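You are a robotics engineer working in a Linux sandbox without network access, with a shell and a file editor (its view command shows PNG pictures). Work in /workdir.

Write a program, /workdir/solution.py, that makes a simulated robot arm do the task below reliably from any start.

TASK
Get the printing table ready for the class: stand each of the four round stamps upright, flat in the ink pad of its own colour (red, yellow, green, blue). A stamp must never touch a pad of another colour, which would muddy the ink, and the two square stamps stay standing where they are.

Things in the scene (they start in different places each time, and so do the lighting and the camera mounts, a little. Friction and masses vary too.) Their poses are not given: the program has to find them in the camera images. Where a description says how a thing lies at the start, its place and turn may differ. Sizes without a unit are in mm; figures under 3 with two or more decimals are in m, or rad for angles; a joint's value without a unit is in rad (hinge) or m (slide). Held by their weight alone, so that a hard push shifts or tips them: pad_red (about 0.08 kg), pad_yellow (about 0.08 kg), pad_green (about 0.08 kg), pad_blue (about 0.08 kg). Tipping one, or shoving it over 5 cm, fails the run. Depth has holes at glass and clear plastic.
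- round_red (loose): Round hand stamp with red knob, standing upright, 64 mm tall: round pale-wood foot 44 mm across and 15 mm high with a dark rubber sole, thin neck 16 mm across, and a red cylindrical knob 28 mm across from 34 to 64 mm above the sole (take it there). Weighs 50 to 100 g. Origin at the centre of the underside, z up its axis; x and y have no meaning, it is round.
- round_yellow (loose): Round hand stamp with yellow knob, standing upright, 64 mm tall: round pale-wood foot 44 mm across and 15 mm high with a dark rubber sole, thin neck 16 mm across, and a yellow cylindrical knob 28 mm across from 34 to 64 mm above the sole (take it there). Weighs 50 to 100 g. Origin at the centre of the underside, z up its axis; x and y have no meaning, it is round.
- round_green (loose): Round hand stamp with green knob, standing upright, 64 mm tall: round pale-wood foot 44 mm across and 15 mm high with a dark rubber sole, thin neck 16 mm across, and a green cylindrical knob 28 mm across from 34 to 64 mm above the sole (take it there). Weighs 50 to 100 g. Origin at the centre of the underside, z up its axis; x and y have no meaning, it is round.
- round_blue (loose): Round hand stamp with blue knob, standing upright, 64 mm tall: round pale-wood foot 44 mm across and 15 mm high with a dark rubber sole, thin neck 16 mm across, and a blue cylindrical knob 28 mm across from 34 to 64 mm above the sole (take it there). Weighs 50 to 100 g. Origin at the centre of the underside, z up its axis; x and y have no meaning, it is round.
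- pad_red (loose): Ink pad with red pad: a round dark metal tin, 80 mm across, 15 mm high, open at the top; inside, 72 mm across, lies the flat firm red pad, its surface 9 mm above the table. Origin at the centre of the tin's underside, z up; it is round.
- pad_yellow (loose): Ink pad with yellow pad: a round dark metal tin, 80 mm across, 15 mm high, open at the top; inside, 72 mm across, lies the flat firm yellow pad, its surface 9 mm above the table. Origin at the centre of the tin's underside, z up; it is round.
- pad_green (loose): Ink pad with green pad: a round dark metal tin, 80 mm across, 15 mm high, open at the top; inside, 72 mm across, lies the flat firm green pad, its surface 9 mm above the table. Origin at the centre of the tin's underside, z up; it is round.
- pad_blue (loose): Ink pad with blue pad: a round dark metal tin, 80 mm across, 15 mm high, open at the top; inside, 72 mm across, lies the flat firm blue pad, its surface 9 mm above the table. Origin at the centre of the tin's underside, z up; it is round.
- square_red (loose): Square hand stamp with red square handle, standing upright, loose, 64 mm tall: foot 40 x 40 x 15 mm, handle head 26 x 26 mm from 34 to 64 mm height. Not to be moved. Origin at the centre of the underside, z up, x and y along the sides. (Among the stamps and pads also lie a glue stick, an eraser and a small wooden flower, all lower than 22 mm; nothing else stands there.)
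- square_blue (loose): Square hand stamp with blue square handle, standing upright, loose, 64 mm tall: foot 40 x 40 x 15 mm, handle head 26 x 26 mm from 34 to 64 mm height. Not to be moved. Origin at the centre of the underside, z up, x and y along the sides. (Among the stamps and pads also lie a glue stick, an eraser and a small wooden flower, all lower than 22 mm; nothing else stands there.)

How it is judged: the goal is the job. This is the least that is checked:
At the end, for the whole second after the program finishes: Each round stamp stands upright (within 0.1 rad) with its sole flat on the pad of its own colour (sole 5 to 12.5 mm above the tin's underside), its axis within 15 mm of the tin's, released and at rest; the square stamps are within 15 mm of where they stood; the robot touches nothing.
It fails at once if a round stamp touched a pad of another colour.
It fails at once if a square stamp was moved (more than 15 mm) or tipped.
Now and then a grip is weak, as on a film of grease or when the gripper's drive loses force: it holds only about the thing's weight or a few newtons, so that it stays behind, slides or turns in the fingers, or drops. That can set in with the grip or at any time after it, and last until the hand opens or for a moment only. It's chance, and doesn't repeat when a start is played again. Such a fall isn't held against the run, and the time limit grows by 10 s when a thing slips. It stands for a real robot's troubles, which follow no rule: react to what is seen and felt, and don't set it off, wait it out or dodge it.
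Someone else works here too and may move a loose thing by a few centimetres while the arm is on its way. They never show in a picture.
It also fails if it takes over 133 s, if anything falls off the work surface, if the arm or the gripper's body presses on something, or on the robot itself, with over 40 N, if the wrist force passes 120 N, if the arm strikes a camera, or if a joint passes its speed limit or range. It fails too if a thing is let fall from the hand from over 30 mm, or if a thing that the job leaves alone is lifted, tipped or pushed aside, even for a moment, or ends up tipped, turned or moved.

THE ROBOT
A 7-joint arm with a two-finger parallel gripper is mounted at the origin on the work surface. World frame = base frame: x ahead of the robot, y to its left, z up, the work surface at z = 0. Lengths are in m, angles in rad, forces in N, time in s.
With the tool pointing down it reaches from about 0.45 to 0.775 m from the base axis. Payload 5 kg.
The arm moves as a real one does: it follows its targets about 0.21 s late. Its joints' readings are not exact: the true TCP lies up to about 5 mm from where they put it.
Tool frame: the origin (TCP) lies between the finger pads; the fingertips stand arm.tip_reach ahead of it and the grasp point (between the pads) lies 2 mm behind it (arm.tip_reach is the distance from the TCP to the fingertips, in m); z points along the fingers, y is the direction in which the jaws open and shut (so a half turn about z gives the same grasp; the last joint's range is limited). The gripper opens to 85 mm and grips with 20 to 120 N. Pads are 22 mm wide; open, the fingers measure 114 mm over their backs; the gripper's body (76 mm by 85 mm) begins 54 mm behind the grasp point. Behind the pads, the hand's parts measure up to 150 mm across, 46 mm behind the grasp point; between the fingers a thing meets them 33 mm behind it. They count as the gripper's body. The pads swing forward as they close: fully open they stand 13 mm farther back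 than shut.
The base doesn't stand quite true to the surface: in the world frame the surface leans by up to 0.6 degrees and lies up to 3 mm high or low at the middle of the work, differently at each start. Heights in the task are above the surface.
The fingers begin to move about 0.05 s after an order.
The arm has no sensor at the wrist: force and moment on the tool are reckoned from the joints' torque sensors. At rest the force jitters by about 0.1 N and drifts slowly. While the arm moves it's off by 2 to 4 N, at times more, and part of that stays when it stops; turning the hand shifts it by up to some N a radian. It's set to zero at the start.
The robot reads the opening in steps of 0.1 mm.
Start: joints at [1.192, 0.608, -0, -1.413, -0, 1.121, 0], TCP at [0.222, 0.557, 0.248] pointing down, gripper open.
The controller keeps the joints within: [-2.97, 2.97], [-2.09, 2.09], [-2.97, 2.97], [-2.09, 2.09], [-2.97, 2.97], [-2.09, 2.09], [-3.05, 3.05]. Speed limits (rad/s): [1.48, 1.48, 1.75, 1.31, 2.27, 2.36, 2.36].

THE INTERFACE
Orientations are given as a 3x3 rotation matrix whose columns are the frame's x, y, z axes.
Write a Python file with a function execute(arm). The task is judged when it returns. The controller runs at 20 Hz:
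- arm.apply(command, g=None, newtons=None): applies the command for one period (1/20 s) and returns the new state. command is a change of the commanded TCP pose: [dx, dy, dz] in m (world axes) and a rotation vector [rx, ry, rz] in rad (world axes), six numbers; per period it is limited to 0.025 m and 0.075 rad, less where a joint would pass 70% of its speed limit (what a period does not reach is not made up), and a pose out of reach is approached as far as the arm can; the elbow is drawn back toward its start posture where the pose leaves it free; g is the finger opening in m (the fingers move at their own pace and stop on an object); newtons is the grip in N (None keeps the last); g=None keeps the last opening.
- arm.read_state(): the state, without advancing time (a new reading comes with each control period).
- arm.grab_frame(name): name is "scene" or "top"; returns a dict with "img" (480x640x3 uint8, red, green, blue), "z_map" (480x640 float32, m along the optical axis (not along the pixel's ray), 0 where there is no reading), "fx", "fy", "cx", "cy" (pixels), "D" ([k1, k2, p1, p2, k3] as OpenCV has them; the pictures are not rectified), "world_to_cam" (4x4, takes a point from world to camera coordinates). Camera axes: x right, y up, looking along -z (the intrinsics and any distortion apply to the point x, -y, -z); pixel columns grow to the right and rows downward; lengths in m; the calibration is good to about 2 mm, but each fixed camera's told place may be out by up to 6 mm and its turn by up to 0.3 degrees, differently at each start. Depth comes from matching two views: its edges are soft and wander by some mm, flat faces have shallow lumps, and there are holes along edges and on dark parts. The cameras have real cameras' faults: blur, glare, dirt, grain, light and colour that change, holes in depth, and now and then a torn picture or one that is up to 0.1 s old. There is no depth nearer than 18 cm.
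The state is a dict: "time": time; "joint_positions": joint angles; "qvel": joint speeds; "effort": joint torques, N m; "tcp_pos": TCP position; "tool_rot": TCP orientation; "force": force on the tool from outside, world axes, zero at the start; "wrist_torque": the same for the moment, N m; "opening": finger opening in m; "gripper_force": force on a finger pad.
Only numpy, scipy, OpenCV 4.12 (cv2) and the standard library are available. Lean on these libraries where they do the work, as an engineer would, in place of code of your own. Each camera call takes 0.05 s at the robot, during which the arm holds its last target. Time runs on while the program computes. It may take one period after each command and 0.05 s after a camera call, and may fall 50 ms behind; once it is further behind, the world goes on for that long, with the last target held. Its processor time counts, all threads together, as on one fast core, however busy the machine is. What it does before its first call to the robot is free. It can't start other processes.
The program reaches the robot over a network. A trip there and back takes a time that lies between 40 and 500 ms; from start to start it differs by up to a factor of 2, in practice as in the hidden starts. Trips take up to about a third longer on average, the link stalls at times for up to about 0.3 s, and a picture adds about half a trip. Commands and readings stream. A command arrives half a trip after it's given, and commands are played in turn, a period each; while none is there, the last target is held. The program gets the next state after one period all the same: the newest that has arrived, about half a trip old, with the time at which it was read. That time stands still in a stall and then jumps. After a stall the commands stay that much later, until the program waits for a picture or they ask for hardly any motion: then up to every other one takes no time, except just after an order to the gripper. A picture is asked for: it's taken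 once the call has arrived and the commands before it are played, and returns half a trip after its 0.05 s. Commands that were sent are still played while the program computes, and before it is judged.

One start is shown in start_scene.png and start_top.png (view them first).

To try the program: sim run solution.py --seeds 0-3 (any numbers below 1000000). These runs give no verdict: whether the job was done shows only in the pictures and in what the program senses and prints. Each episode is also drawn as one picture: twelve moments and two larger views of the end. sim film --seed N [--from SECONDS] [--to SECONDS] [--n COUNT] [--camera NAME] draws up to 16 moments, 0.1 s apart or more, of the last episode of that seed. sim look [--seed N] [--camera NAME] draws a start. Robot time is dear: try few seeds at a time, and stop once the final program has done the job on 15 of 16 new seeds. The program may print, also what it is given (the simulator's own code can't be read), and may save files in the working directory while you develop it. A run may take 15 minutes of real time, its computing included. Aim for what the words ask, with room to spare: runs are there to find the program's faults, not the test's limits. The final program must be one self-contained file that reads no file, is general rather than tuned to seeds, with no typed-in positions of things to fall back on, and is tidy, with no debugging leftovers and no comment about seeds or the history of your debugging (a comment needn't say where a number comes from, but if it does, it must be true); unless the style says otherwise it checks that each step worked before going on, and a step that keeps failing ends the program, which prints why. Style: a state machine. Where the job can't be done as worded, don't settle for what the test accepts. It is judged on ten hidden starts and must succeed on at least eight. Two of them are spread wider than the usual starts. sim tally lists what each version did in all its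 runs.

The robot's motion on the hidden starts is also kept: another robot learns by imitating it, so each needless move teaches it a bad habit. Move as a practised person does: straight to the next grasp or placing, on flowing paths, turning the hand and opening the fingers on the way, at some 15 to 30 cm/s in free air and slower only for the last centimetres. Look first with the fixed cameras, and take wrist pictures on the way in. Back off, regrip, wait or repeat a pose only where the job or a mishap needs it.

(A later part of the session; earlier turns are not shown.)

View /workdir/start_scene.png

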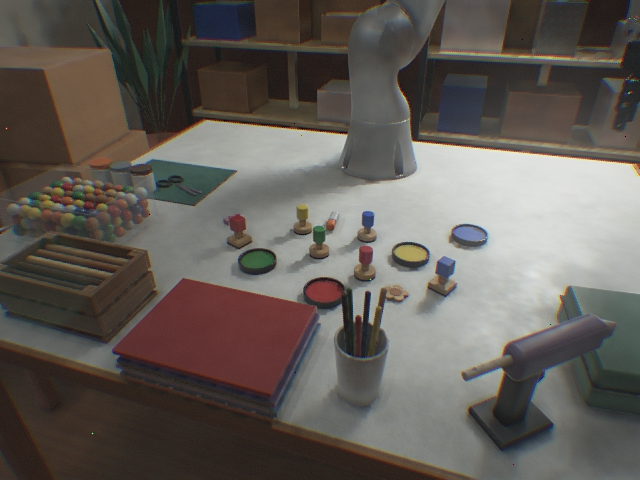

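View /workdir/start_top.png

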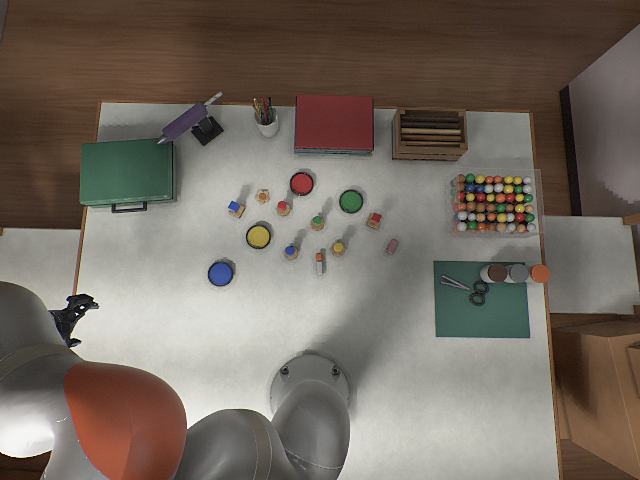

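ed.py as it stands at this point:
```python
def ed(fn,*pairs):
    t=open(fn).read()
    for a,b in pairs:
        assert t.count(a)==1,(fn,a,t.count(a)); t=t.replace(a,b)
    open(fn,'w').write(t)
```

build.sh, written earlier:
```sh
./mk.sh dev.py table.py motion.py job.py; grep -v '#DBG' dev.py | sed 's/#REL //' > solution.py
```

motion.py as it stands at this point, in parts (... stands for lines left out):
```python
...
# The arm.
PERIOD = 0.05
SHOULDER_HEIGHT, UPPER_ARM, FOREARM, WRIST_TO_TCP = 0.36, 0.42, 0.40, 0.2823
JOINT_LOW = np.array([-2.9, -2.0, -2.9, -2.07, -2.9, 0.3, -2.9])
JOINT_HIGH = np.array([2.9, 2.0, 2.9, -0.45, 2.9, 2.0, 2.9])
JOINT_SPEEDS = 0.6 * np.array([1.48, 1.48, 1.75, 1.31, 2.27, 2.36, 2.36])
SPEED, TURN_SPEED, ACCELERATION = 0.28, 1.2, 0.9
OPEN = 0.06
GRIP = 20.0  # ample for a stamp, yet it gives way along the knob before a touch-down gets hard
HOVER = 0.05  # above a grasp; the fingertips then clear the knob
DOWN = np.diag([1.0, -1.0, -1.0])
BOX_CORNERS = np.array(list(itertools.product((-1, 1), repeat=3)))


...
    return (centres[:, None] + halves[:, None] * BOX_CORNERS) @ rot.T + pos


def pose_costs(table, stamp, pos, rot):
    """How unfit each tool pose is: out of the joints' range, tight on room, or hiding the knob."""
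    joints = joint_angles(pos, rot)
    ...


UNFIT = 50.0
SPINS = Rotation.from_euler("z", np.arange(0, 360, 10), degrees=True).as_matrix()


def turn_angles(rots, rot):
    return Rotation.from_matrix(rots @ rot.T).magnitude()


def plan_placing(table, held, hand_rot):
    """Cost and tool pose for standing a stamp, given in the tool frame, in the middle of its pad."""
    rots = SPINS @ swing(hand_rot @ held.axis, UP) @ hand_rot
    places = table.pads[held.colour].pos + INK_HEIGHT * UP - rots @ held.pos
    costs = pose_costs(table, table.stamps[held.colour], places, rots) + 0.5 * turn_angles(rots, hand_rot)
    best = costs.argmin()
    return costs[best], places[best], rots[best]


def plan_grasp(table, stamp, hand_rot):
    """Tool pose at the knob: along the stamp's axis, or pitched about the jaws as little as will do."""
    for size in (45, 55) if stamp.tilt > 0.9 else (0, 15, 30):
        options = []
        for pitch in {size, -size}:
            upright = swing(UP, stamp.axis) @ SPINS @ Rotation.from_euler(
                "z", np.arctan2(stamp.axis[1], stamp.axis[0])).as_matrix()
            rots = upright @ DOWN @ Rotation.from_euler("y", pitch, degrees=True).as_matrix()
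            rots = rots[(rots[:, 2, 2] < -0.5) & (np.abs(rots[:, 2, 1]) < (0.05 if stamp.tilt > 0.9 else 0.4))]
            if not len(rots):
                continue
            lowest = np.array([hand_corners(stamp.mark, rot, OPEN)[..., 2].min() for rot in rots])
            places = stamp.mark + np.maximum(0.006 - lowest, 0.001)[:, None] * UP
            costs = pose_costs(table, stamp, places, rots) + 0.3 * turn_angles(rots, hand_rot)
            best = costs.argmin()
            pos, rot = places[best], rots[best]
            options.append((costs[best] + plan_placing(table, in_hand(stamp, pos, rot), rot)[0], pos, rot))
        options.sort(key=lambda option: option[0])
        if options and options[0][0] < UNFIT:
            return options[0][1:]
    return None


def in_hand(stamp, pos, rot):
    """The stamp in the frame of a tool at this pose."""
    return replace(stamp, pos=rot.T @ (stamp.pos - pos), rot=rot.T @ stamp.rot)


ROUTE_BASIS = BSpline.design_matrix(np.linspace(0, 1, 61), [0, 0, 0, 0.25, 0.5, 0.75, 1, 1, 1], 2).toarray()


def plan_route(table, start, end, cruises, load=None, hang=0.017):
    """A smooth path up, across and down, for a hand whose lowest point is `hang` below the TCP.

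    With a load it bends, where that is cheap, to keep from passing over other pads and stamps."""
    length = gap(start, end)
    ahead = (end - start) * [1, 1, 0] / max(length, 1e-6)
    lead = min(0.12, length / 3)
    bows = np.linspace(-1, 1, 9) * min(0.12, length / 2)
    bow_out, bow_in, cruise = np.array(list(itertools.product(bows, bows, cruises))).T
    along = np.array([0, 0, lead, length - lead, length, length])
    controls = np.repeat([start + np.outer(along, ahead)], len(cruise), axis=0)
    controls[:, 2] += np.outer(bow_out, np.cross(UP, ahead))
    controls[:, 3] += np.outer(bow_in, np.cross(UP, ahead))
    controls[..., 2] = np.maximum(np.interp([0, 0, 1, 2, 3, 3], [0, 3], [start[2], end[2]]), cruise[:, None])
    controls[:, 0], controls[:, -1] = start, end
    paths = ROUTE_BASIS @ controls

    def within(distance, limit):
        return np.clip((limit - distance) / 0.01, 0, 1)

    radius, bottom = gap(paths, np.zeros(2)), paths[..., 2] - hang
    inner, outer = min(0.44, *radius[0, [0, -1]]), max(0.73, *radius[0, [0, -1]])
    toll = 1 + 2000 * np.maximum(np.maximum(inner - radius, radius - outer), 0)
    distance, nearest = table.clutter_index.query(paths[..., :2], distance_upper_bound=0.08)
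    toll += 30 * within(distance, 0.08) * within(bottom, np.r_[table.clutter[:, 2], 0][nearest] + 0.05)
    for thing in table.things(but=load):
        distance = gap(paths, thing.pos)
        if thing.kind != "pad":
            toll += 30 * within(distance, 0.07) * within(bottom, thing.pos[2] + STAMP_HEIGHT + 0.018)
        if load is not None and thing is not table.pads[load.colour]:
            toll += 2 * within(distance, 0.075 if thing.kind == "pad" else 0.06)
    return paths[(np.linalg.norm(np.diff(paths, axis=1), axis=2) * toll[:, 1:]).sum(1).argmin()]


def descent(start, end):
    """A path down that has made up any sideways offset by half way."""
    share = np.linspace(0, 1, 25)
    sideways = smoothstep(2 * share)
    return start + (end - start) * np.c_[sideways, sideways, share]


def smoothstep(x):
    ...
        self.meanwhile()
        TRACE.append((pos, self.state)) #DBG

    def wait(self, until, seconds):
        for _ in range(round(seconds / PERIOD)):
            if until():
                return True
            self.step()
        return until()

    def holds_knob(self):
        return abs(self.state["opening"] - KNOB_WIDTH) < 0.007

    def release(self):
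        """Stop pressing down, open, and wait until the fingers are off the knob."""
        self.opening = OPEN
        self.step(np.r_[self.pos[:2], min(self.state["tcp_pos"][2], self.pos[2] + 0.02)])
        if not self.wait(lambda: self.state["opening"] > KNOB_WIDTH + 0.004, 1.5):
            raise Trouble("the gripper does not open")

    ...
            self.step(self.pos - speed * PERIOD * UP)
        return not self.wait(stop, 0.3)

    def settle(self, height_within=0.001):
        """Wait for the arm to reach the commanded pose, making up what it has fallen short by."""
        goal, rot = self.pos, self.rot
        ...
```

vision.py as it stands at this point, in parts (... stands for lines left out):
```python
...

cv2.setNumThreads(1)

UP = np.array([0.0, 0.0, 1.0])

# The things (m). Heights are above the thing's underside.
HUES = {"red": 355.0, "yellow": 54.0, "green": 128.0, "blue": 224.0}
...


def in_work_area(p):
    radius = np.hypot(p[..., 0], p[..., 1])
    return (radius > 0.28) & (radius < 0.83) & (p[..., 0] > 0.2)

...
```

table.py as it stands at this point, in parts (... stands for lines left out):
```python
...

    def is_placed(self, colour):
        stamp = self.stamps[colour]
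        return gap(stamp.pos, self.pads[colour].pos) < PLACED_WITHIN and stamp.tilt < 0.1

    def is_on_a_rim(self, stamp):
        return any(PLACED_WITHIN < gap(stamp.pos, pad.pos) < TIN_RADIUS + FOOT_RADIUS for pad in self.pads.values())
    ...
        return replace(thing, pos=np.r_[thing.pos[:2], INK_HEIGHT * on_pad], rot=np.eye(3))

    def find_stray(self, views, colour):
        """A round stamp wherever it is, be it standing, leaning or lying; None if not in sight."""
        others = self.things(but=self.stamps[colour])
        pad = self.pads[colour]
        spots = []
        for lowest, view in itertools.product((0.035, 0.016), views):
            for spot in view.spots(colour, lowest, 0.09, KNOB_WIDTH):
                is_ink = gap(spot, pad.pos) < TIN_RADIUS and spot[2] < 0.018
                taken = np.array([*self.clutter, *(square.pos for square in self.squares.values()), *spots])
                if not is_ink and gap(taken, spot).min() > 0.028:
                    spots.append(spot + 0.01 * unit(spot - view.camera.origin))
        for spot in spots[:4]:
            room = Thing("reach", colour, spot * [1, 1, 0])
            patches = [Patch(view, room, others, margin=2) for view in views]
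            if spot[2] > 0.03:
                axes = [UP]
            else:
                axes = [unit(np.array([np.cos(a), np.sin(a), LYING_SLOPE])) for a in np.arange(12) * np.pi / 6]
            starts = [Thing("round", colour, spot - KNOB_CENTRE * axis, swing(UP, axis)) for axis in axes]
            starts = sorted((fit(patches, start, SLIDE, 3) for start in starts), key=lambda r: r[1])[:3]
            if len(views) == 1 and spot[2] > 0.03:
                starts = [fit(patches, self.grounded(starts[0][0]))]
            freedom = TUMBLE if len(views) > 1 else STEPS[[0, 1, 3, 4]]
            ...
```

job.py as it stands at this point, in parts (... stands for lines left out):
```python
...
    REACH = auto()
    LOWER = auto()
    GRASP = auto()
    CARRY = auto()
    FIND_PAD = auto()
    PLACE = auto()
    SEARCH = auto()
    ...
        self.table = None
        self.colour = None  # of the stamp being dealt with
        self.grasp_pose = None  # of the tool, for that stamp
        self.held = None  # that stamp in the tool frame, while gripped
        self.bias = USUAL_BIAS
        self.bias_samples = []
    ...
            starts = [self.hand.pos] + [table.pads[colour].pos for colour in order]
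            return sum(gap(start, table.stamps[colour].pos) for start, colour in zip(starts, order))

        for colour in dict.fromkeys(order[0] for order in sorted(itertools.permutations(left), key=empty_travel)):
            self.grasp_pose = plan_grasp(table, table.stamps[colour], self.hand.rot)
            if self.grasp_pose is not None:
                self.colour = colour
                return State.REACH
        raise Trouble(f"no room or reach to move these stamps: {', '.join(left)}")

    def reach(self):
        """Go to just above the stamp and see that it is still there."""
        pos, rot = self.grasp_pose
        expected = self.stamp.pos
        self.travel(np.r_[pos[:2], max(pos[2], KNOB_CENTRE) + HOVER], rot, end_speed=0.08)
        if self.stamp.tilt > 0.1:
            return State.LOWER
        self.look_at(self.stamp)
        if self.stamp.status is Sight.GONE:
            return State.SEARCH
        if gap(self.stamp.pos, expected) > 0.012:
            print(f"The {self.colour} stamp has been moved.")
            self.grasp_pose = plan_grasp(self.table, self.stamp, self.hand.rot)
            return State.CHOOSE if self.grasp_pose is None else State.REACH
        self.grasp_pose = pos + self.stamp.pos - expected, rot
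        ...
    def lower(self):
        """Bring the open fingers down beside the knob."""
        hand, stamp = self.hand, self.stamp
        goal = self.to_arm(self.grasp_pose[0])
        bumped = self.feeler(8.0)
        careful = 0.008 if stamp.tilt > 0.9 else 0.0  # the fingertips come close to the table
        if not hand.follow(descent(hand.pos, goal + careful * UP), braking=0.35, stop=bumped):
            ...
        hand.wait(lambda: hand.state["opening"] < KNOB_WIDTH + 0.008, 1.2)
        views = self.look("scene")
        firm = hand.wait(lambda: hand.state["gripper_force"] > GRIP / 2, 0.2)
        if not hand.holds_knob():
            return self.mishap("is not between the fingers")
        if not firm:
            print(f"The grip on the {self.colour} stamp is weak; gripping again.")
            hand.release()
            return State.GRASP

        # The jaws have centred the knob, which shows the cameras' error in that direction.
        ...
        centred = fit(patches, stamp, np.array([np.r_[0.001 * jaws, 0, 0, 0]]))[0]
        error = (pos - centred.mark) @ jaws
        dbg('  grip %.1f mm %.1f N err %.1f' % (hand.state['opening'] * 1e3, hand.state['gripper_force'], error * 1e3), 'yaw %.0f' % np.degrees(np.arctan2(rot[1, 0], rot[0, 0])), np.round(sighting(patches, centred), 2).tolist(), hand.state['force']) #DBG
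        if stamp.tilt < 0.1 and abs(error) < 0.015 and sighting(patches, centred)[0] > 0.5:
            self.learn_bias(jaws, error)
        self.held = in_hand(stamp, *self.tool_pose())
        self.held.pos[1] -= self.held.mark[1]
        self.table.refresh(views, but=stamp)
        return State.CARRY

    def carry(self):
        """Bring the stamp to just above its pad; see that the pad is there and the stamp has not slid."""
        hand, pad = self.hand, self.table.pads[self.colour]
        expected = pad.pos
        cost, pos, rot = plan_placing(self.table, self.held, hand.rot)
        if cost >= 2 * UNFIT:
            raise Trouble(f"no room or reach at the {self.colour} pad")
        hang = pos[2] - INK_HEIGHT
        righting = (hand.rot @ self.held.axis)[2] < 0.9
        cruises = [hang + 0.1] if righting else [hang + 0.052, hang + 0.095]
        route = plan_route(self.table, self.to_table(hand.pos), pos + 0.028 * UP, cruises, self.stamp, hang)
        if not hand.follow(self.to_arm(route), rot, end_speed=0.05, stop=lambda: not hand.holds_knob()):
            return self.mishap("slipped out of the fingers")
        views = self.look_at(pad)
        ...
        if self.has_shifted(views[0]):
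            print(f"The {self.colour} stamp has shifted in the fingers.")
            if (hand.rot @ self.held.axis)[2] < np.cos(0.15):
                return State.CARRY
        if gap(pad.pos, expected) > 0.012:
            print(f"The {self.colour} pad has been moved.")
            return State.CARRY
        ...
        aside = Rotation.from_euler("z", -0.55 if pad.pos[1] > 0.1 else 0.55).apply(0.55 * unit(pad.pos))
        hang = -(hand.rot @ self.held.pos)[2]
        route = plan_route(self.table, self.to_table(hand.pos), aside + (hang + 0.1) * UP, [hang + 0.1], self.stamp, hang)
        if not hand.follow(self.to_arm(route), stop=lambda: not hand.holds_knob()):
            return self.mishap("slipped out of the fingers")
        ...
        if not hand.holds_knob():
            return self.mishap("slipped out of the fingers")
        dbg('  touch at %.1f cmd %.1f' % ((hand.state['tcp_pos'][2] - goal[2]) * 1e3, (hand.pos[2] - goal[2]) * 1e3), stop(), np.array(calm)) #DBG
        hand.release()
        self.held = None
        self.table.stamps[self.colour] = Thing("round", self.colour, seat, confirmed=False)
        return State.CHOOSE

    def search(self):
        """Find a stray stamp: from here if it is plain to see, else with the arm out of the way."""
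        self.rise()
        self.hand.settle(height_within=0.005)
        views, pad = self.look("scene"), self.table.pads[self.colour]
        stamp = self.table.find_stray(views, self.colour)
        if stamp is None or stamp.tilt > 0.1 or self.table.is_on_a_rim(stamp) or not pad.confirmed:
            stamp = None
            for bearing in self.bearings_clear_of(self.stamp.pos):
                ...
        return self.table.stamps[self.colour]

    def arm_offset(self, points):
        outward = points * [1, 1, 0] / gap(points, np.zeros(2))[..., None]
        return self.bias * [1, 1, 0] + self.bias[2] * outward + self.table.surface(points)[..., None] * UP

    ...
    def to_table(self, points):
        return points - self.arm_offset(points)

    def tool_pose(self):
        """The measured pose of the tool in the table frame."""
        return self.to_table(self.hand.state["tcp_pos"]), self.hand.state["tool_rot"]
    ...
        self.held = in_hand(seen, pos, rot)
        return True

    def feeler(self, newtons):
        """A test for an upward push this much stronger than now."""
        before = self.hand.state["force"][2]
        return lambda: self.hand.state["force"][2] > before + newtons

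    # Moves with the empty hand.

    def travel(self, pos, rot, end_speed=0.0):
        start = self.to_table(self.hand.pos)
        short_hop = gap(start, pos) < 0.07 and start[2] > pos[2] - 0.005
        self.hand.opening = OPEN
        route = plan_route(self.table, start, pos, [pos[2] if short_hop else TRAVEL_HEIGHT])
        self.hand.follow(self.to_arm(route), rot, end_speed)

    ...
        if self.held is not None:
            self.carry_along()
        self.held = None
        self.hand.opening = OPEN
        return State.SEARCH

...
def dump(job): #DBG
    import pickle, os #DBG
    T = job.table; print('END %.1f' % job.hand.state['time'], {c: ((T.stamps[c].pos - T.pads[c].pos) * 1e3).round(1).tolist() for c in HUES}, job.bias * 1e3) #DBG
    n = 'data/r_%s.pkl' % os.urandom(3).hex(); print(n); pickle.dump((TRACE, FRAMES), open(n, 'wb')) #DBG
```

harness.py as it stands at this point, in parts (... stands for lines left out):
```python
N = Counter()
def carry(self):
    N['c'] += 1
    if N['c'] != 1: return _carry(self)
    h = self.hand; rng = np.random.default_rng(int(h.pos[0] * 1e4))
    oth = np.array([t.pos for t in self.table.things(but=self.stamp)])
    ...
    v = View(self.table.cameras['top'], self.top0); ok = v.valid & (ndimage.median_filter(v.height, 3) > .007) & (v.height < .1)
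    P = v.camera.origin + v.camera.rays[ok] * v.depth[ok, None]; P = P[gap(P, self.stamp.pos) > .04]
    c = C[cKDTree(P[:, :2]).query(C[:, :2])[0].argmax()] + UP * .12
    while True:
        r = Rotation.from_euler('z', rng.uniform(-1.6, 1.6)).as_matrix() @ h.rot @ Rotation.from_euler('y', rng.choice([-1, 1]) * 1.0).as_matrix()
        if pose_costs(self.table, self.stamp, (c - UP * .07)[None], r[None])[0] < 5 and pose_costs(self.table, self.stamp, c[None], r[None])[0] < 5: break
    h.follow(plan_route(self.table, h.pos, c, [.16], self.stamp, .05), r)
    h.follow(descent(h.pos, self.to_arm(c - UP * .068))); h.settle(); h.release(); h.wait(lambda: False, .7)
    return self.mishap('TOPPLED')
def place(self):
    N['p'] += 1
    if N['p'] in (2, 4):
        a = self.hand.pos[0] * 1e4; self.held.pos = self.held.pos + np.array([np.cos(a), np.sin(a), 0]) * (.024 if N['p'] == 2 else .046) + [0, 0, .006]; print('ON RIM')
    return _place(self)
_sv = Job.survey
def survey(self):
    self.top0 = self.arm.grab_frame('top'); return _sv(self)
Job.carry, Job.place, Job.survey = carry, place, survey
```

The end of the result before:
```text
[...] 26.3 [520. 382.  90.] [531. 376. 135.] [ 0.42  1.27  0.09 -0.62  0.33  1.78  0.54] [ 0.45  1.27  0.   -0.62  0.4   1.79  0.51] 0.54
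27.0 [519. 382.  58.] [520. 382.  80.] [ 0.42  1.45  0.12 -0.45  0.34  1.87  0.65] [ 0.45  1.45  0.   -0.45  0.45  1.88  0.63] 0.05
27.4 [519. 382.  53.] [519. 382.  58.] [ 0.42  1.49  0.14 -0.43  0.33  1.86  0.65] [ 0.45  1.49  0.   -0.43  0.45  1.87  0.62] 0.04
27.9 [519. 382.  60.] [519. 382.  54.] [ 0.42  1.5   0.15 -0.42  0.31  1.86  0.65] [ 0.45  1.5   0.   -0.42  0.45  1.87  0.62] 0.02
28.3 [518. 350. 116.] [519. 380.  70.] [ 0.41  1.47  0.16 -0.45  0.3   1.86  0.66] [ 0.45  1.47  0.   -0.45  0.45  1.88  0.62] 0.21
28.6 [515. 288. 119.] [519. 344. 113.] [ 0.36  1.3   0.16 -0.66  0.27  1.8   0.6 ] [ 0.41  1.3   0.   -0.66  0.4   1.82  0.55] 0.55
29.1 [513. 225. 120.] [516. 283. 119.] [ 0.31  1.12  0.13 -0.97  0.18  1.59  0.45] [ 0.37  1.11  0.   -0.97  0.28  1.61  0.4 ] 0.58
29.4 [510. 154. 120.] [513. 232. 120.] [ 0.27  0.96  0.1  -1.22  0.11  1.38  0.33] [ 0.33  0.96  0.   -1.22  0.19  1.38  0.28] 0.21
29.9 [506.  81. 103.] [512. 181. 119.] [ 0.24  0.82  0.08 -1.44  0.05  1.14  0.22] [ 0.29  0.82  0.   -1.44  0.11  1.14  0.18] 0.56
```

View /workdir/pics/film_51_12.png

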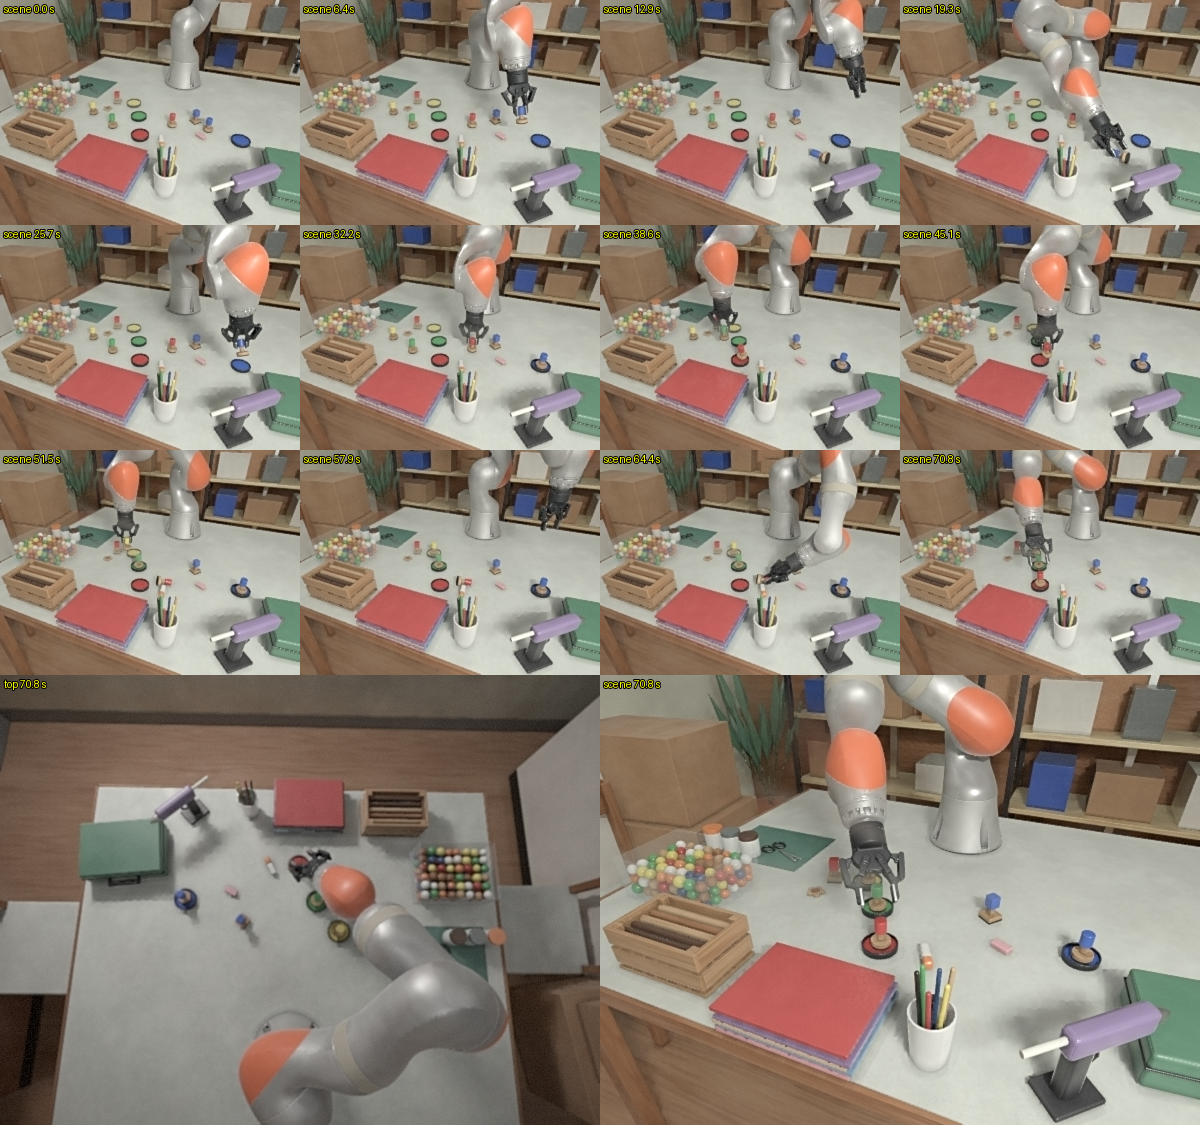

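```bash
cd /workdir; rm data/r_2c17eb.pkl; python3 - <<'E'
from ed import ed
t=open('motion.py').read()
a=t.index('def pose_costs('); b=t.index('ROUTE_BASIS =')
t=t[:a]+'''def turn_angles(rots, rot):
    return Rotation.from_matrix(rots @ rot.T).magnitude()


def in_hand(stamp, pos, rot):
    """The stamp in the frame of a tool at this pose."""
    return replace(stamp, pos=rot.T @ (stamp.pos - pos), rot=rot.T @ stamp.rot)


def pose_costs(table, colour, places, rots, start):
    """How unfit each tool pose is to go to from the start pose: beyond the joints' range, tight on
    room, hiding the knob from the scene camera, or far to turn."""
    def outside(joints):
        return (joints < JOINT_LOW) | (joints > JOINT_HIGH)

    joints = joint_angles(places, rots)
    beyond = outside(joints).any(1)
    turns = Rotation.from_matrix(rots @ start[1].T)
    for share in (0.3, 0.6):
        between = start[0] + share * (places - start[0])
        between[:, :2] *= np.maximum(INNER_REACH / gap(between, BASE), 1)[:, None]
        beyond |= outside(joint_angles(between, (turns ** share).as_matrix() @ start[1]))[:, 4:].any(1)

    others = table.things(but=table.stamps[colour])
    points = np.concatenate([table.clutter, *(thing.corners()[-1, 1] for thing in others)])
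    local = (points[gap(points, places[0]) < 0.33 * np.hypot(*rots[0, :2, 2]) + 0.13] - places[:, None]) @ rots
    room = np.min([np.linalg.norm(np.maximum(np.abs(local - centre) - half, 0), axis=2).min(1, initial=1)
                   for centre, half in zip(*hand_boxes(OPEN))], axis=0)
    sight_line = unit((table.cameras["scene"].origin - places[0]) * [1, 1, 0])
    return (UNFIT * (beyond | (room < 0.004)) + 200 * np.maximum(0.02 - room, 0)
            + (rots[:, :, 1] @ sight_line) ** 2 + 0.1 * np.abs(joints[:, 6]) + 0.4 * turns.magnitude())


def plan_placing(table, held, start):
    """Cost and tool pose for standing a stamp, given in the tool frame, in the middle of its pad."""
    rots = SPINS @ swing(start[1] @ held.axis, UP) @ start[1]
    places = table.pads[held.colour].pos + INK_HEIGHT * UP - rots @ held.pos
    costs = pose_costs(table, held.colour, places, rots, start)
    best = costs.argmin()
    return costs[best], (places[best], rots[best])


def best_grip(table, stamp, pitch, start):
    """Cost and tool pose at the knob, with the fingers this many degrees off the stamp's axis."""
    downhill = Rotation.from_euler("z", np.arctan2(stamp.axis[1], stamp.axis[0])).as_matrix()
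    rots = swing(UP, stamp.axis) @ downhill @ SPINS @ DOWN @ Rotation.from_euler("y", pitch, degrees=True).as_matrix()
    rots = rots[(rots[:, 2, 2] < -0.5) & (np.abs(rots[:, 2, 1]) < (0.05 if stamp.is_lying else 0.4))]
    if not len(rots):
        return UNFIT, None
    lowest = np.array([hand_corners(stamp.mark, rot, OPEN)[..., 2].min() for rot in rots])
    places = stamp.mark + np.maximum(0.006 - lowest, 0.001)[:, None] * UP
    costs = pose_costs(table, stamp.colour, places, rots, start)
    best = costs.argmin()
    return costs[best], (places[best], rots[best])


def plan_grasp(table, stamp, start):
    """A tool pose at the knob from which the stamp can be stood in its pad, or None."""
    for size in (50, 60, 40) if stamp.is_lying else (0, 15, 30):
        grips = [best_grip(table, stamp, pitch, start) for pitch in {size, -size}]
        for cost, pose in sorted(grips, key=lambda grip: grip[0]):
            if cost < UNFIT and plan_placing(table, in_hand(stamp, *pose), pose)[0] < UNFIT:
                return pose
    return None


def plan_swivel(table, stamp, start):
    """For a lying stamp that cannot be stood up as it lies: a tool pose at its knob from straight
    above, and the orientation to turn to so that it can. None if there is no such turn."""
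    others = table.things(but=stamp)
    for angle in np.radians([40, -40, 70, -70, 100, -100, 130, -130]):
        turned = stamp.moved(np.r_[0, 0, 0, angle * UP])
        if any(gap(turned.pos, t.pos) < 0.07 for t in others) or plan_grasp(table, turned, start) is None:
            continue
        for pitch in np.degrees([stamp.tilt, -stamp.tilt]):
            cost, pose = best_grip(table, stamp, pitch, start)
            if cost < UNFIT:
                rot = Rotation.from_euler("z", angle).as_matrix() @ pose[1]
                if pose_costs(table, stamp.colour, pose[0][None], rot[None], pose)[0] < UNFIT:
                    return pose, rot
    return None


'''+t[b:]
open('motion.py','w').write(t)
ed('motion.py',
('''JOINT_LOW = np.array([-2.9, -2.0, -2.9, -2.07, -2.9, 0.3, -2.9])
JOINT_HIGH = np.array([2.9, 2.0, 2.9, -0.45, 2.9, 2.0, 2.9])
''','''# The ranges used keep elbow and wrist away from their stretched-out, singular poses.
JOINT_LOW = np.array([-2.9, -2.0, -2.9, -2.08, -1.3, 0.3, -2.8])
JOINT_HIGH = np.array([2.9, 2.0, 2.9, -0.6, 1.3, 2.0, 2.8])
INNER_REACH, OUTER_REACH = 0.44, 0.73
'''),
("BOX_CORNERS =","SPINS = Rotation.from_euler(\"z\", np.arange(0, 360, 10), degrees=True).as_matrix()\nUNFIT = 50.0  # cost of a pose that must not be used\nBOX_CORNERS ="),
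("gap(paths, np.zeros(2))","gap(paths, BASE)"),("min(0.44, *radius[0, [0, -1]]), max(0.73,","min(INNER_REACH, *radius[0, [0, -1]]), max(OUTER_REACH,"),
('''    def release(self):
        """Stop pressing down, open, and wait until the fingers are off the knob."""
        self.opening = OPEN
        self.step(np.r_[self.pos[:2], min(self.state["tcp_pos"][2], self.pos[2] + 0.02)])
''','''    def let_go(self):
        """Stop pressing down and start to open."""
        self.opening = OPEN
        self.step(np.r_[self.pos[:2], min(self.state["tcp_pos"][2], self.pos[2] + 0.03)])

    def await_open(self):
'''),
('''    def settle(''','''    def keep_up(self):
        """Let the arm catch up if it is farther from the commanded pose than its usual lag."""
        if gap(self.state["tcp_pos"], self.pos) > 0.025:
            self.settle(height_within=0.01)

    def settle('''),
('''    def wait(self, until, seconds):
''','''    def wait(self, until, seconds):
        """Hold still until a condition is met or the time is up. Returns whether it was met."""
'''))
ed('vision.py',("UP = np.array([0.0, 0.0, 1.0])\n","BASE = np.zeros(3)\nUP = np.array([0.0, 0.0, 1.0])\n"),
('''    @property
    def mark''','''    @property
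    def is_upright(self):
        return self.tilt < 0.1

    @property
    def is_lying(self):
        return self.tilt > 0.9

    @property
    def mark'''),("radius = np.hypot(p[..., 0], p[..., 1])","radius = np.hypot(p[..., 0], p[..., 1])"))
ed('table.py',("and stamp.tilt < 0.1\n","and stamp.is_upright\n"),
("if not is_ink and gap","if not is_ink and spot[2] < 0.075 and gap"),
('''        """A round stamp wherever it is, be it standing, leaning or lying; None if not in sight."""''','''        """A round stamp wherever it is, or None. It takes two views to make out one that lies."""'''),
("itertools.product((0.035, 0.016), views)","itertools.product((0.035, 0.016)[:len(views)], views)"),
("spots[:4]","spots[:6]"),
('''            if spot[2] > 0.03:
''','''            if spot[2] > 0.036 or len(views) == 1:
'''),("if len(views) == 1 and spot[2] > 0.03:","if len(views) == 1:"))
ed('job.py',
("gap(points, np.zeros(2))","gap(points, BASE)"),
("    CARRY = auto()\n","    SWIVEL = auto()\n    CARRY = auto()\n"),
("        self.held = None  # that","        self.swivel_to = None  # tool orientation, if that stamp lies and has to be turned first\n        self.held = None  # that"),
('''        for colour in dict.fromkeys(order[0] for order in sorted(itertools.permutations(left), key=empty_travel)):
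            self.grasp_pose = plan_grasp(table, table.stamps[colour], self.hand.rot)
            if self.grasp_pose is not None:
                self.colour = colour
                return State.REACH
''','''        for colour in dict.fromkeys(order[0] for order in sorted(itertools.permutations(left), key=empty_travel)):
            if pose := plan_grasp(table, table.stamps[colour], self.commanded_pose()):
                self.colour, self.grasp_pose, self.swivel_to = colour, pose, None
                return State.REACH
        for stamp in (table.stamps[colour] for colour in left):
            if stamp.is_lying and (plan := plan_swivel(table, stamp, self.commanded_pose())):
                self.colour, (self.grasp_pose, self.swivel_to) = stamp.colour, plan
                return State.REACH
'''),
('''        if self.stamp.tilt > 0.1:
''','''        if not self.stamp.is_upright:
            self.hand.settle(height_within=0.01)
'''),
("plan_grasp(self.table, self.stamp, self.hand.rot)","plan_grasp(self.table, self.stamp, self.commanded_pose())"),
("        goal = self.to_arm(self.grasp_pose[0])\n","        hand.keep_up()\n        goal = self.to_arm(self.grasp_pose[0])\n"),
("if stamp.tilt > 0.9 else","if stamp.is_lying else"),
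("            hand.release()\n            return State.GRASP","            hand.let_go()\n            hand.await_open()\n            return State.GRASP"),
("if stamp.tilt < 0.1 and abs","if stamp.is_upright and abs"),
('''        return State.CARRY

    def carry''','''        return State.CARRY if self.swivel_to is None else State.SWIVEL

    def swivel(self):
        """Lift a lying stamp, turn it and lay it down again on the same spot."""
        hand, spot = self.hand, self.hand.pos
        crowded = any(gap(t.pos, spot) < 0.1 for t in self.table.things(but=self.stamp) if t.kind != "pad")
        above = spot + (0.085 if crowded else 0.035) * UP
        if not (hand.follow(np.linspace(spot, above - 0.008 * UP, 20), end_speed=0.03, stop=hand.lost_knob)
                and hand.follow(np.linspace(hand.pos, above, 40), self.swivel_to, stop=hand.lost_knob)
                and hand.set_down(spot)):
            return self.mishap("slipped out of the fingers")
        hand.let_go()
        hand.await_open()
        self.held = None
        return State.SEARCH

    def carry'''),
('''        cost, pos, rot = plan_placing(self.table, self.held, hand.rot)
        if cost >= 2 * UNFIT:
''','''        cost, (pos, rot) = plan_placing(self.table, self.held, self.commanded_pose())
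        if cost >= UNFIT:
'''),
("stamp.tilt > 0.1 or self.table","not stamp.is_upright or self.table"),
('''    def tool_pose(self):''','''    def commanded_pose(self):
        return self.to_table(self.hand.pos), self.hand.rot

    def tool_pose(self):'''),
("        self.hand.opening = OPEN\n        return State.SEARCH","        self.hand.opening = OPEN\n        return State.SEARCH"),
("(TRACE, FRAMES), open","(TRACE, FRAMES[:26]), open"),
)
t=open('job.py').read().replace("stop=lambda: not hand.holds_knob()","stop=hand.lost_knob").replace("not hand.holds_knob()","hand.lost_knob()")
a=t.index('    def place('); b=t.index('    def search(')
t=t[:a]+'''    def place(self):
        """Lower the stamp until the pad carries it, and look at it while the fingers open."""
        hand, table = self.hand, self.table
        hand.keep_up()
        seat = table.pads[self.colour].pos + INK_HEIGHT * UP
        if not hand.set_down(self.to_arm(seat - hand.rot @ self.held.pos)):
            return self.mishap("slipped out of the fingers")
        hand.let_go()
        self.held = None
        stamp = table.stamps[self.colour] = Thing("round", self.colour, seat)
        patches = [Patch(view, stamp, table.things(but=stamp)) for view in self.look("scene")]
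        seen = fit(patches, stamp)[0]
        stamp.confirmed = gap(seen.pos, seat) < PLACED_WITHIN and sighting(patches, seen)[0] > 0.45
        dbg('  seat', (seen.pos - seat) * 1e3, stamp.confirmed) #DBG
        hand.await_open()
        return State.CHOOSE

'''+t[b:]
open('job.py','w').write(t)
ed('motion.py',('''    def holds_knob(self):
        return abs(self.state["opening"] - KNOB_WIDTH) < 0.007
''','''    def lost_knob(self):
        return abs(self.state["opening"] - KNOB_WIDTH) > 0.007

    def feeler(self, newtons):
        """A test for an upward push this much stronger than now."""
        before = self.state["force"][2]
        return lambda: self.state["force"][2] > before + newtons
'''),
('''    def keep_up(''','''    def set_down(self, goal):
        """Lower the load to about this pose, until it is felt to land. Returns whether it is still held."""
        struck = self.feeler(5.0)
        calm = []  # forces read at a crawl, where even the push of a weak grip stands out

        def stop():
            if self.state["tcp_pos"][2] < goal[2] + 0.004:
                calm.append(self.state["force"][2])
            return struck() or (bool(calm) and calm[-1] > min(calm) + 2.2) or self.lost_knob()

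        if self.follow(descent(self.pos, goal + 0.001 * UP), braking=0.25, stop=stop):
            self.creep(0.006, 0.003, stop)
        dbg('  touch at %.1f cmd %.1f' % ((self.state['tcp_pos'][2] - goal[2]) * 1e3, (self.pos[2] - goal[2]) * 1e3), stop()) #DBG
        return not self.lost_knob()

    def keep_up('''))
ed('job.py',('''    def feeler(self, newtons):
        """A test for an upward push this much stronger than now."""
        before = self.hand.state["force"][2]
        return lambda: self.hand.state["force"][2] > before + newtons

''',''),("self.feeler(8.0)","hand.feeler(8.0)"))
ed('harness.py',("h.release()","h.let_go()"),("pose_costs(self.table, self.stamp, (c - UP * .07)[None], r[None])[0] < 5 and pose_costs(self.table, self.stamp, c[None], r[None])[0] < 5","pose_costs(self.table, self.colour, (c - UP * .07)[None], r[None], (h.pos, h.rot))[0] < 6"),
("N['c'] != 1","N['c'] not in (1, 4)"),("in (2, 4)","in (2,)"),("    while True:\n","    for _ in range(200):\n"))
E
bash build.sh; cat dev.py harness.py > devh.py; sim run devh.py --seeds 11,13,14 > o.txt || sim run devh.py --seeds 11-13 > o.txt; grep -v "CHOOSE\|LOWER\|PLACE\|GRASP\|CARRY" o.txt
```

```text
seed 11: ran (74.03 s, 3.63 s of it while the program computed)
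  peaks (forces smoothed over 0.04 s; joint_speed as a share of its limit): {'wrist_N': 31.65, 'joint_speed': 0.7}
  printed:
    0.00 SURVEY None
      cert 0.62 [-6.3  2.7  0. ]
    0.00 REACH green
      grip 27.4 mm 20.6 N err -3.7 yaw 20 [0.93, 0.76] [-2.2 -0.5  9.7]
    The green stamp TOPPLED.
    9.38 SEARCH green
      stray [695.4  88.3  23.5] [715.6  89.2   0.7] [-15.2   6.7  98.6] 0.16670595948864916 (0.0, 0.5416666666666666)
      stray [ 628.3 -220.2   14.3] [ 646.6 -205.3    2.2] [  4.6 -29.1  95.6] 0.2992744891315313 (0.0, 1.0)
      stray [ 654.4 -204.3   17.9] [ 646.2 -250.6   22.6] [  2.4  98.9 -14.6] 1.7169181602514103 (0.96038922331758, 1.0)
    13.71 REACH red
      grip 27.4 mm 20.6 N err -2.0 yaw 20 [0.98, 0.87] [-3.3  0.3  8.1]
      inhand [-0.5  1.3  3.5] turn 0.14 [0.79, 0.76] lag [ -2.7  -4.9 -14.3]
      touch at -2.2 cmd -3.2 True
      seat [-1.4  0.   0. ] True
    22.47 REACH green
      grip 28.0 mm 19.1 N err 2.4 yaw 89 [0.71, 0.09] [0.3 2.1 2.8]
      inhand [-5.1 -1.8  3.3] turn 0.04 [0.0, 0.22] lag [  2.9   1.2 -14.1]
    ON RIM
      touch at 20.3 cmd 2.4 True
      seat [-2.4  0.8  0. ] False
    32.27 REACH yellow
      unseen round green Sight.GONE 0.0 1.0
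      grip 27.4 mm 21.9 N err -0.2 yaw 10 [1.0, 0.85] [-3.7  1.1 11.6]
      unseen round green Sight.GONE 0.0 1.0
    The yellow stamp TOPPLED.
    41.19 SEARCH yellow
      stray [602.8  97.4  43. ] [618.9 106.    4.7] [-42.3   4.6  90.5] 0.4399911067886972 (0.0, 1.0)
      stray [ 624.9 -226.7   33.5] [ 622.  -220.6    0.4] [11.6  3.1 99.3] 0.12072006804857024 (0.0, 1.0)
      unseen round green Sight.GONE 0.0 1.0
      stray [518.6  87.   39.3] [523.9  86.6 -12.5] [-9.7 -2.7 99.5] 0.10132539568688832 (0.0, 1.0)
      stray [ 602.6 -245.1    1.8] [ 636.8 -206.6   20. ] [-54.1 -80.2 -25.5] 1.8284086607788534 (0.45647594978226397, 1.0)
    46.48 REACH yellow
      grip 28.1 mm 19.1 N err 2.0 yaw 56 [0.31, 0.65] [-2.2 -2.3 -1.5]
      unseen round green Sight.GONE 0.0 1.0
      inhand [ 4.1 -1.9  3.7] turn 0.12 [0.49, 0.31] lag [ -2.  11. -12.]
      moved round green [-1.4 14.4  0. ] [0.0, 1.0, 0.9, 1.0]
      touch at 11.6 cmd 1.0 True
      seat [ 0.2 -3.4  0. ] True
    57.07 REACH green
      RESYNC [ 1.  -7.6 -0.6]
      grip 27.4 mm 20.7 N err 1.4 yaw 30 [0.92, 0.9] [-1.5  0.2  2.8]
      inhand [-1.3  2.2  4.6] turn 0.05 [0.96, 0.83] lag [ 0.2 -2.3 -6.9]
      touch at -0.1 cmd -1.4 True
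      seat [-1.8  0.4  0. ] True
    64.86 REACH blue
      grip 27.4 mm 21.6 N err 1.2 yaw 30 [0.99, 0.93] [-3.4  0.8 17.6]
      inhand [ 1.4 -7.4  5.7] turn 0.03 [0.98, 0.57] lag [ 6.7 10.  -6.4]
      touch at 2.4 cmd 0.1 True
      seat [0.8 0.6 0. ] True
    71.82 VERIFY blue
      unseen pad blue Sight.HIDDEN 0.42813584516270903 0.2665441176470588
    All four round stamps stand in their pads.
    END 72.5 {'red': [-0.5, 0.3, 9.0], 'yellow': [-1.1, -4.5, 9.0], 'green': [-0.3, 1.8, 9.0], 'blue': [3.3, 1.7, 9.0]} [-0.4  3.3  3.8]
    data/r_0769bc.pkl
seed 13: ran (38.87 s, 1.75 s of it while the program computed)
  peaks (forces smoothed over 0.04 s; joint_speed as a share of its limit): {'wrist_N': 12.99, 'joint_speed': 0.68}; upsets: ['round_red was moved 32 mm at 2.6 s']
  printed:
    0.00 SURVEY None
      cert 0.52 [8.6 2.5 0. ]
    0.00 REACH red
      moved round red [-18.8 -26.5   0. ] [0.0, 1.0, 0.91, 1.0]
    The red stamp has been moved.
    3.48 REACH red
      grip 27.5 mm 20.3 N err -1.6 yaw 20 [0.96, 0.82] [1.2 2.  9.4]
    The red stamp TOPPLED.
    10.42 SEARCH red
      stray [629.7 329.5  17.3] [666.1 298.   24.2] [-76.2  62.4 -17.4] 1.7456591697114399 (0.9413033785685865, 1.0)
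    15.45 REACH red
      grip 27.3 mm 22.1 N err -0.8 yaw 141 [0.93, 0.43] [ 0.8 -0.3  0.5]
      inhand [-2.   4.5  7. ] turn 0.02 [0.0, 0.0] lag [-15.9 -47.7 -13.3]
      RESYNC [14.6 44.  -0.1]
      touch at 1.3 cmd -0.3 True
      seat [-1.6 -0.4  0. ] False
    29.26 REACH green
      RESYNC [-81.2 105.8  -7.1]
      RESYNC [-63.3  94.1  -9. ]
    Stopped: the arm does not reach its target.
    END 37.4 {'red': [0.0, 0.0, 9.0], 'yellow': [180.6, 219.4, 0.0], 'green': [46.0, -107.4, 0.0], 'blue': [135.9, 18.9, 0.0]} [-0.4  1.1  3. ]
    data/r_861f14.pkl
seed 14: ran (103.16 s, 5.34 s of it while the program computed)
  peaks (forces smoothed over 0.04 s; joint_speed as a share of its limit): {'wrist_N': 47.0, 'joint_speed': 0.7}
  printed:
    0.00 SURVEY None
      cert 0.63 [-3.2  2.4  0. ]
    0.00 REACH yellow
      grip 27.5 mm 20.5 N err 4.3 yaw 40 [0.79, 0.81] [-2.6  2.  16. ]
    The yellow stamp TOPPLED.
    10.29 SEARCH yellow
      stray [ 456.7 -521.5   44.9] [ 459.1 -529.4    4.2] [-0.1 40.5 91.4] 0.41702062202223167 (0.16450130880630076, 1.0)
      stray [ 461.5 -517.7   44.9] [ 469.3 -510.     9.1] [-5.1 31.3 94.8] 0.3223936528751905 (0.0021468578813732147, 1.0)
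      stray [ 463.9 -268.5   17.9] [ 448.  -310.4   24. ] [ 44.9  88.2 -14.4] 1.7149944128821684 (0.9523869759320612, 1.0)
    14.18 REACH green
      grip 27.4 mm 21.5 N err -1.0 yaw 10 [0.94, 0.77] [-2.9  1.7 10.4]
      inhand [-1.1  3.   1. ] turn 0.32 [0.67, 0.81] lag [  3.3   0.1 -13. ]
      touch at 1.2 cmd -0.8 True
      seat [ 1.7 -0.1  0. ] True
    21.65 REACH blue
      grip 27.4 mm 20.7 N err -0.4 yaw 20 [1.0, 1.0] [-2.9  0.9  8.4]
      inhand [ 2.4 -6.6  4.6] turn 0.01 [0.96, 0.63] lag [-4.8 10.1 -5.9]
    ON RIM
      touch at -0.7 cmd -1.7 True
      seat [ 3.5 -6.8  0. ] True
    28.24 REACH red
      moved round blue [ 3.2 -9.3  0. ] [0.77, 1.0, 0.83, 1.0]
      grip 27.4 mm 21.0 N err -0.5 yaw 20 [0.95, 0.95] [-1.8  1.  12.6]
    The red stamp TOPPLED.
    35.78 SEARCH red
      stray [579.5 134.3  33.1] [574.  116.4   1.4] [18.3 14.7 97.2] 0.23628598827035405 (0.0, 1.0)
      stray [585.7  94.7  16.7] [578.7 138.8  22.6] [ 12.9 -97.9 -16. ] 1.7311739164309752 (0.9993573198785299, 1.0)
    41.06 REACH blue
      grip 29.9 mm 19.5 N err -1.4 yaw 20 [0.87, 0.91] [-2.1  1.8  8. ]
      inhand [-0.8  2.2  6.9] turn 0.09 [0.93, 0.78] lag [-0.4  1.4 -5.9]
      touch at -4.8 cmd -5.0 False
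      seat [0.8 5.9 0. ] True
    48.88 REACH red
      grip 27.1 mm 22.0 N err 1.6 yaw -82 [0.0, 0.0] [-1.   1.3  0.3]
      moved round blue [5.5 7.6 0. ] [0.49, 1.0, 0.92, 1.0]
      inhand [-1.7 -2.3  1.2] turn 0.12 [0.5, 0.45] lag [-12.6  21.7 -11.5]
      RESYNC [ 10.6 -18.4  -1.1]
      touch at -0.3 cmd -1.4 True
      seat [ 4.3 -0.8  0. ] True
    61.63 REACH blue
      moved round red [ 9.8 -3.3  0. ] [0.72, 1.0, 0.77, 1.0]
      grip 27.4 mm 21.2 N err 2.7 yaw 0 [0.96, 0.9] [-4.   0.7 16.2]
      inhand [0.  1.2 3.2] turn 0.06 [0.91, 0.95] lag [-0.7 -1.  -5.5]
      touch at 0.1 cmd -1.4 True
      seat [-1.7  1.9  0. ] True
    68.05 REACH red
      grip 27.4 mm 20.4 N err 0.2 yaw -0 [0.86, 0.93] [-1.3  1.1  8.2]
      inhand [ 0.  -0.6  5. ] turn 0.14 [0.8, 0.93] lag [-1.4  0.4 -6. ]
      touch at 0.0 cmd -1.1 True
      seat [-2.4  3.1  0. ] True
    73.37 REACH yellow
      grip 27.1 mm 22.3 N err 0.2 yaw 63 [0.82, 0.52] [ 0.2  0.2 -0.4]
    79.69 SWIVEL yellow
      touch at -0.1 cmd -1.9 True
    84.77 SEARCH yellow
      stray [ 684.  -323.7   17.8] [ 706.5 -316.5    0.2] [-7.4  5.7 99.6] 0.09325989796528177 (0.0, 0.3515981735159817)
      stray [436.  -15.4  14.8] [391.4 -43.1  33.5] [ 84.3  48.8 -22.5] 1.7976001485353992 (0.1335705423108612, 1.0)
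      stray [480.4  -4.9  34.5] [487.1  46.2  38.2] [  7.  -99.7  -3.3] 1.603855253880285 (0.0, 1.0)
      stray [ 467.4 -265.9   15.4] [ 447.7 -219.8   22.2] [ 42.9 -88.8 -16.9] 1.7401817045847316 (0.9953796953052237, 1.0)
    89.09 REACH yellow
      grip 27.1 mm 22.2 N err 2.2 yaw -64 [0.0, 0.0] [0.9 1.9 1.2]
      inhand [ 2.5 -2.4  0.5] turn 0.06 [0.0, 0.0] lag [ -0.5   3.  -13.3]
      touch at -0.7 cmd -1.8 True
      seat [2.8 1.9 0. ] False
    100.95 VERIFY yellow
    All four round stamps stand in their pads.
    END 101.7 {'red': [-0.7, 1.3, 9.0], 'yellow': [0.5, 1.2, 9.0], 'green': [3.0, 0.4, 9.0], 'blue': [0.4, 2.0, 9.0]} [ 0.5 -0.8  4.7]
    data/r_6a020b.pkl
seed 11 drawn, picture: /workdir/pics/film_54_11.png
seed 13 drawn, picture: /workdir/pics/film_54_13.png
seed 14 drawn, picture: /workdir/pics/film_54_14.png
3 run
```

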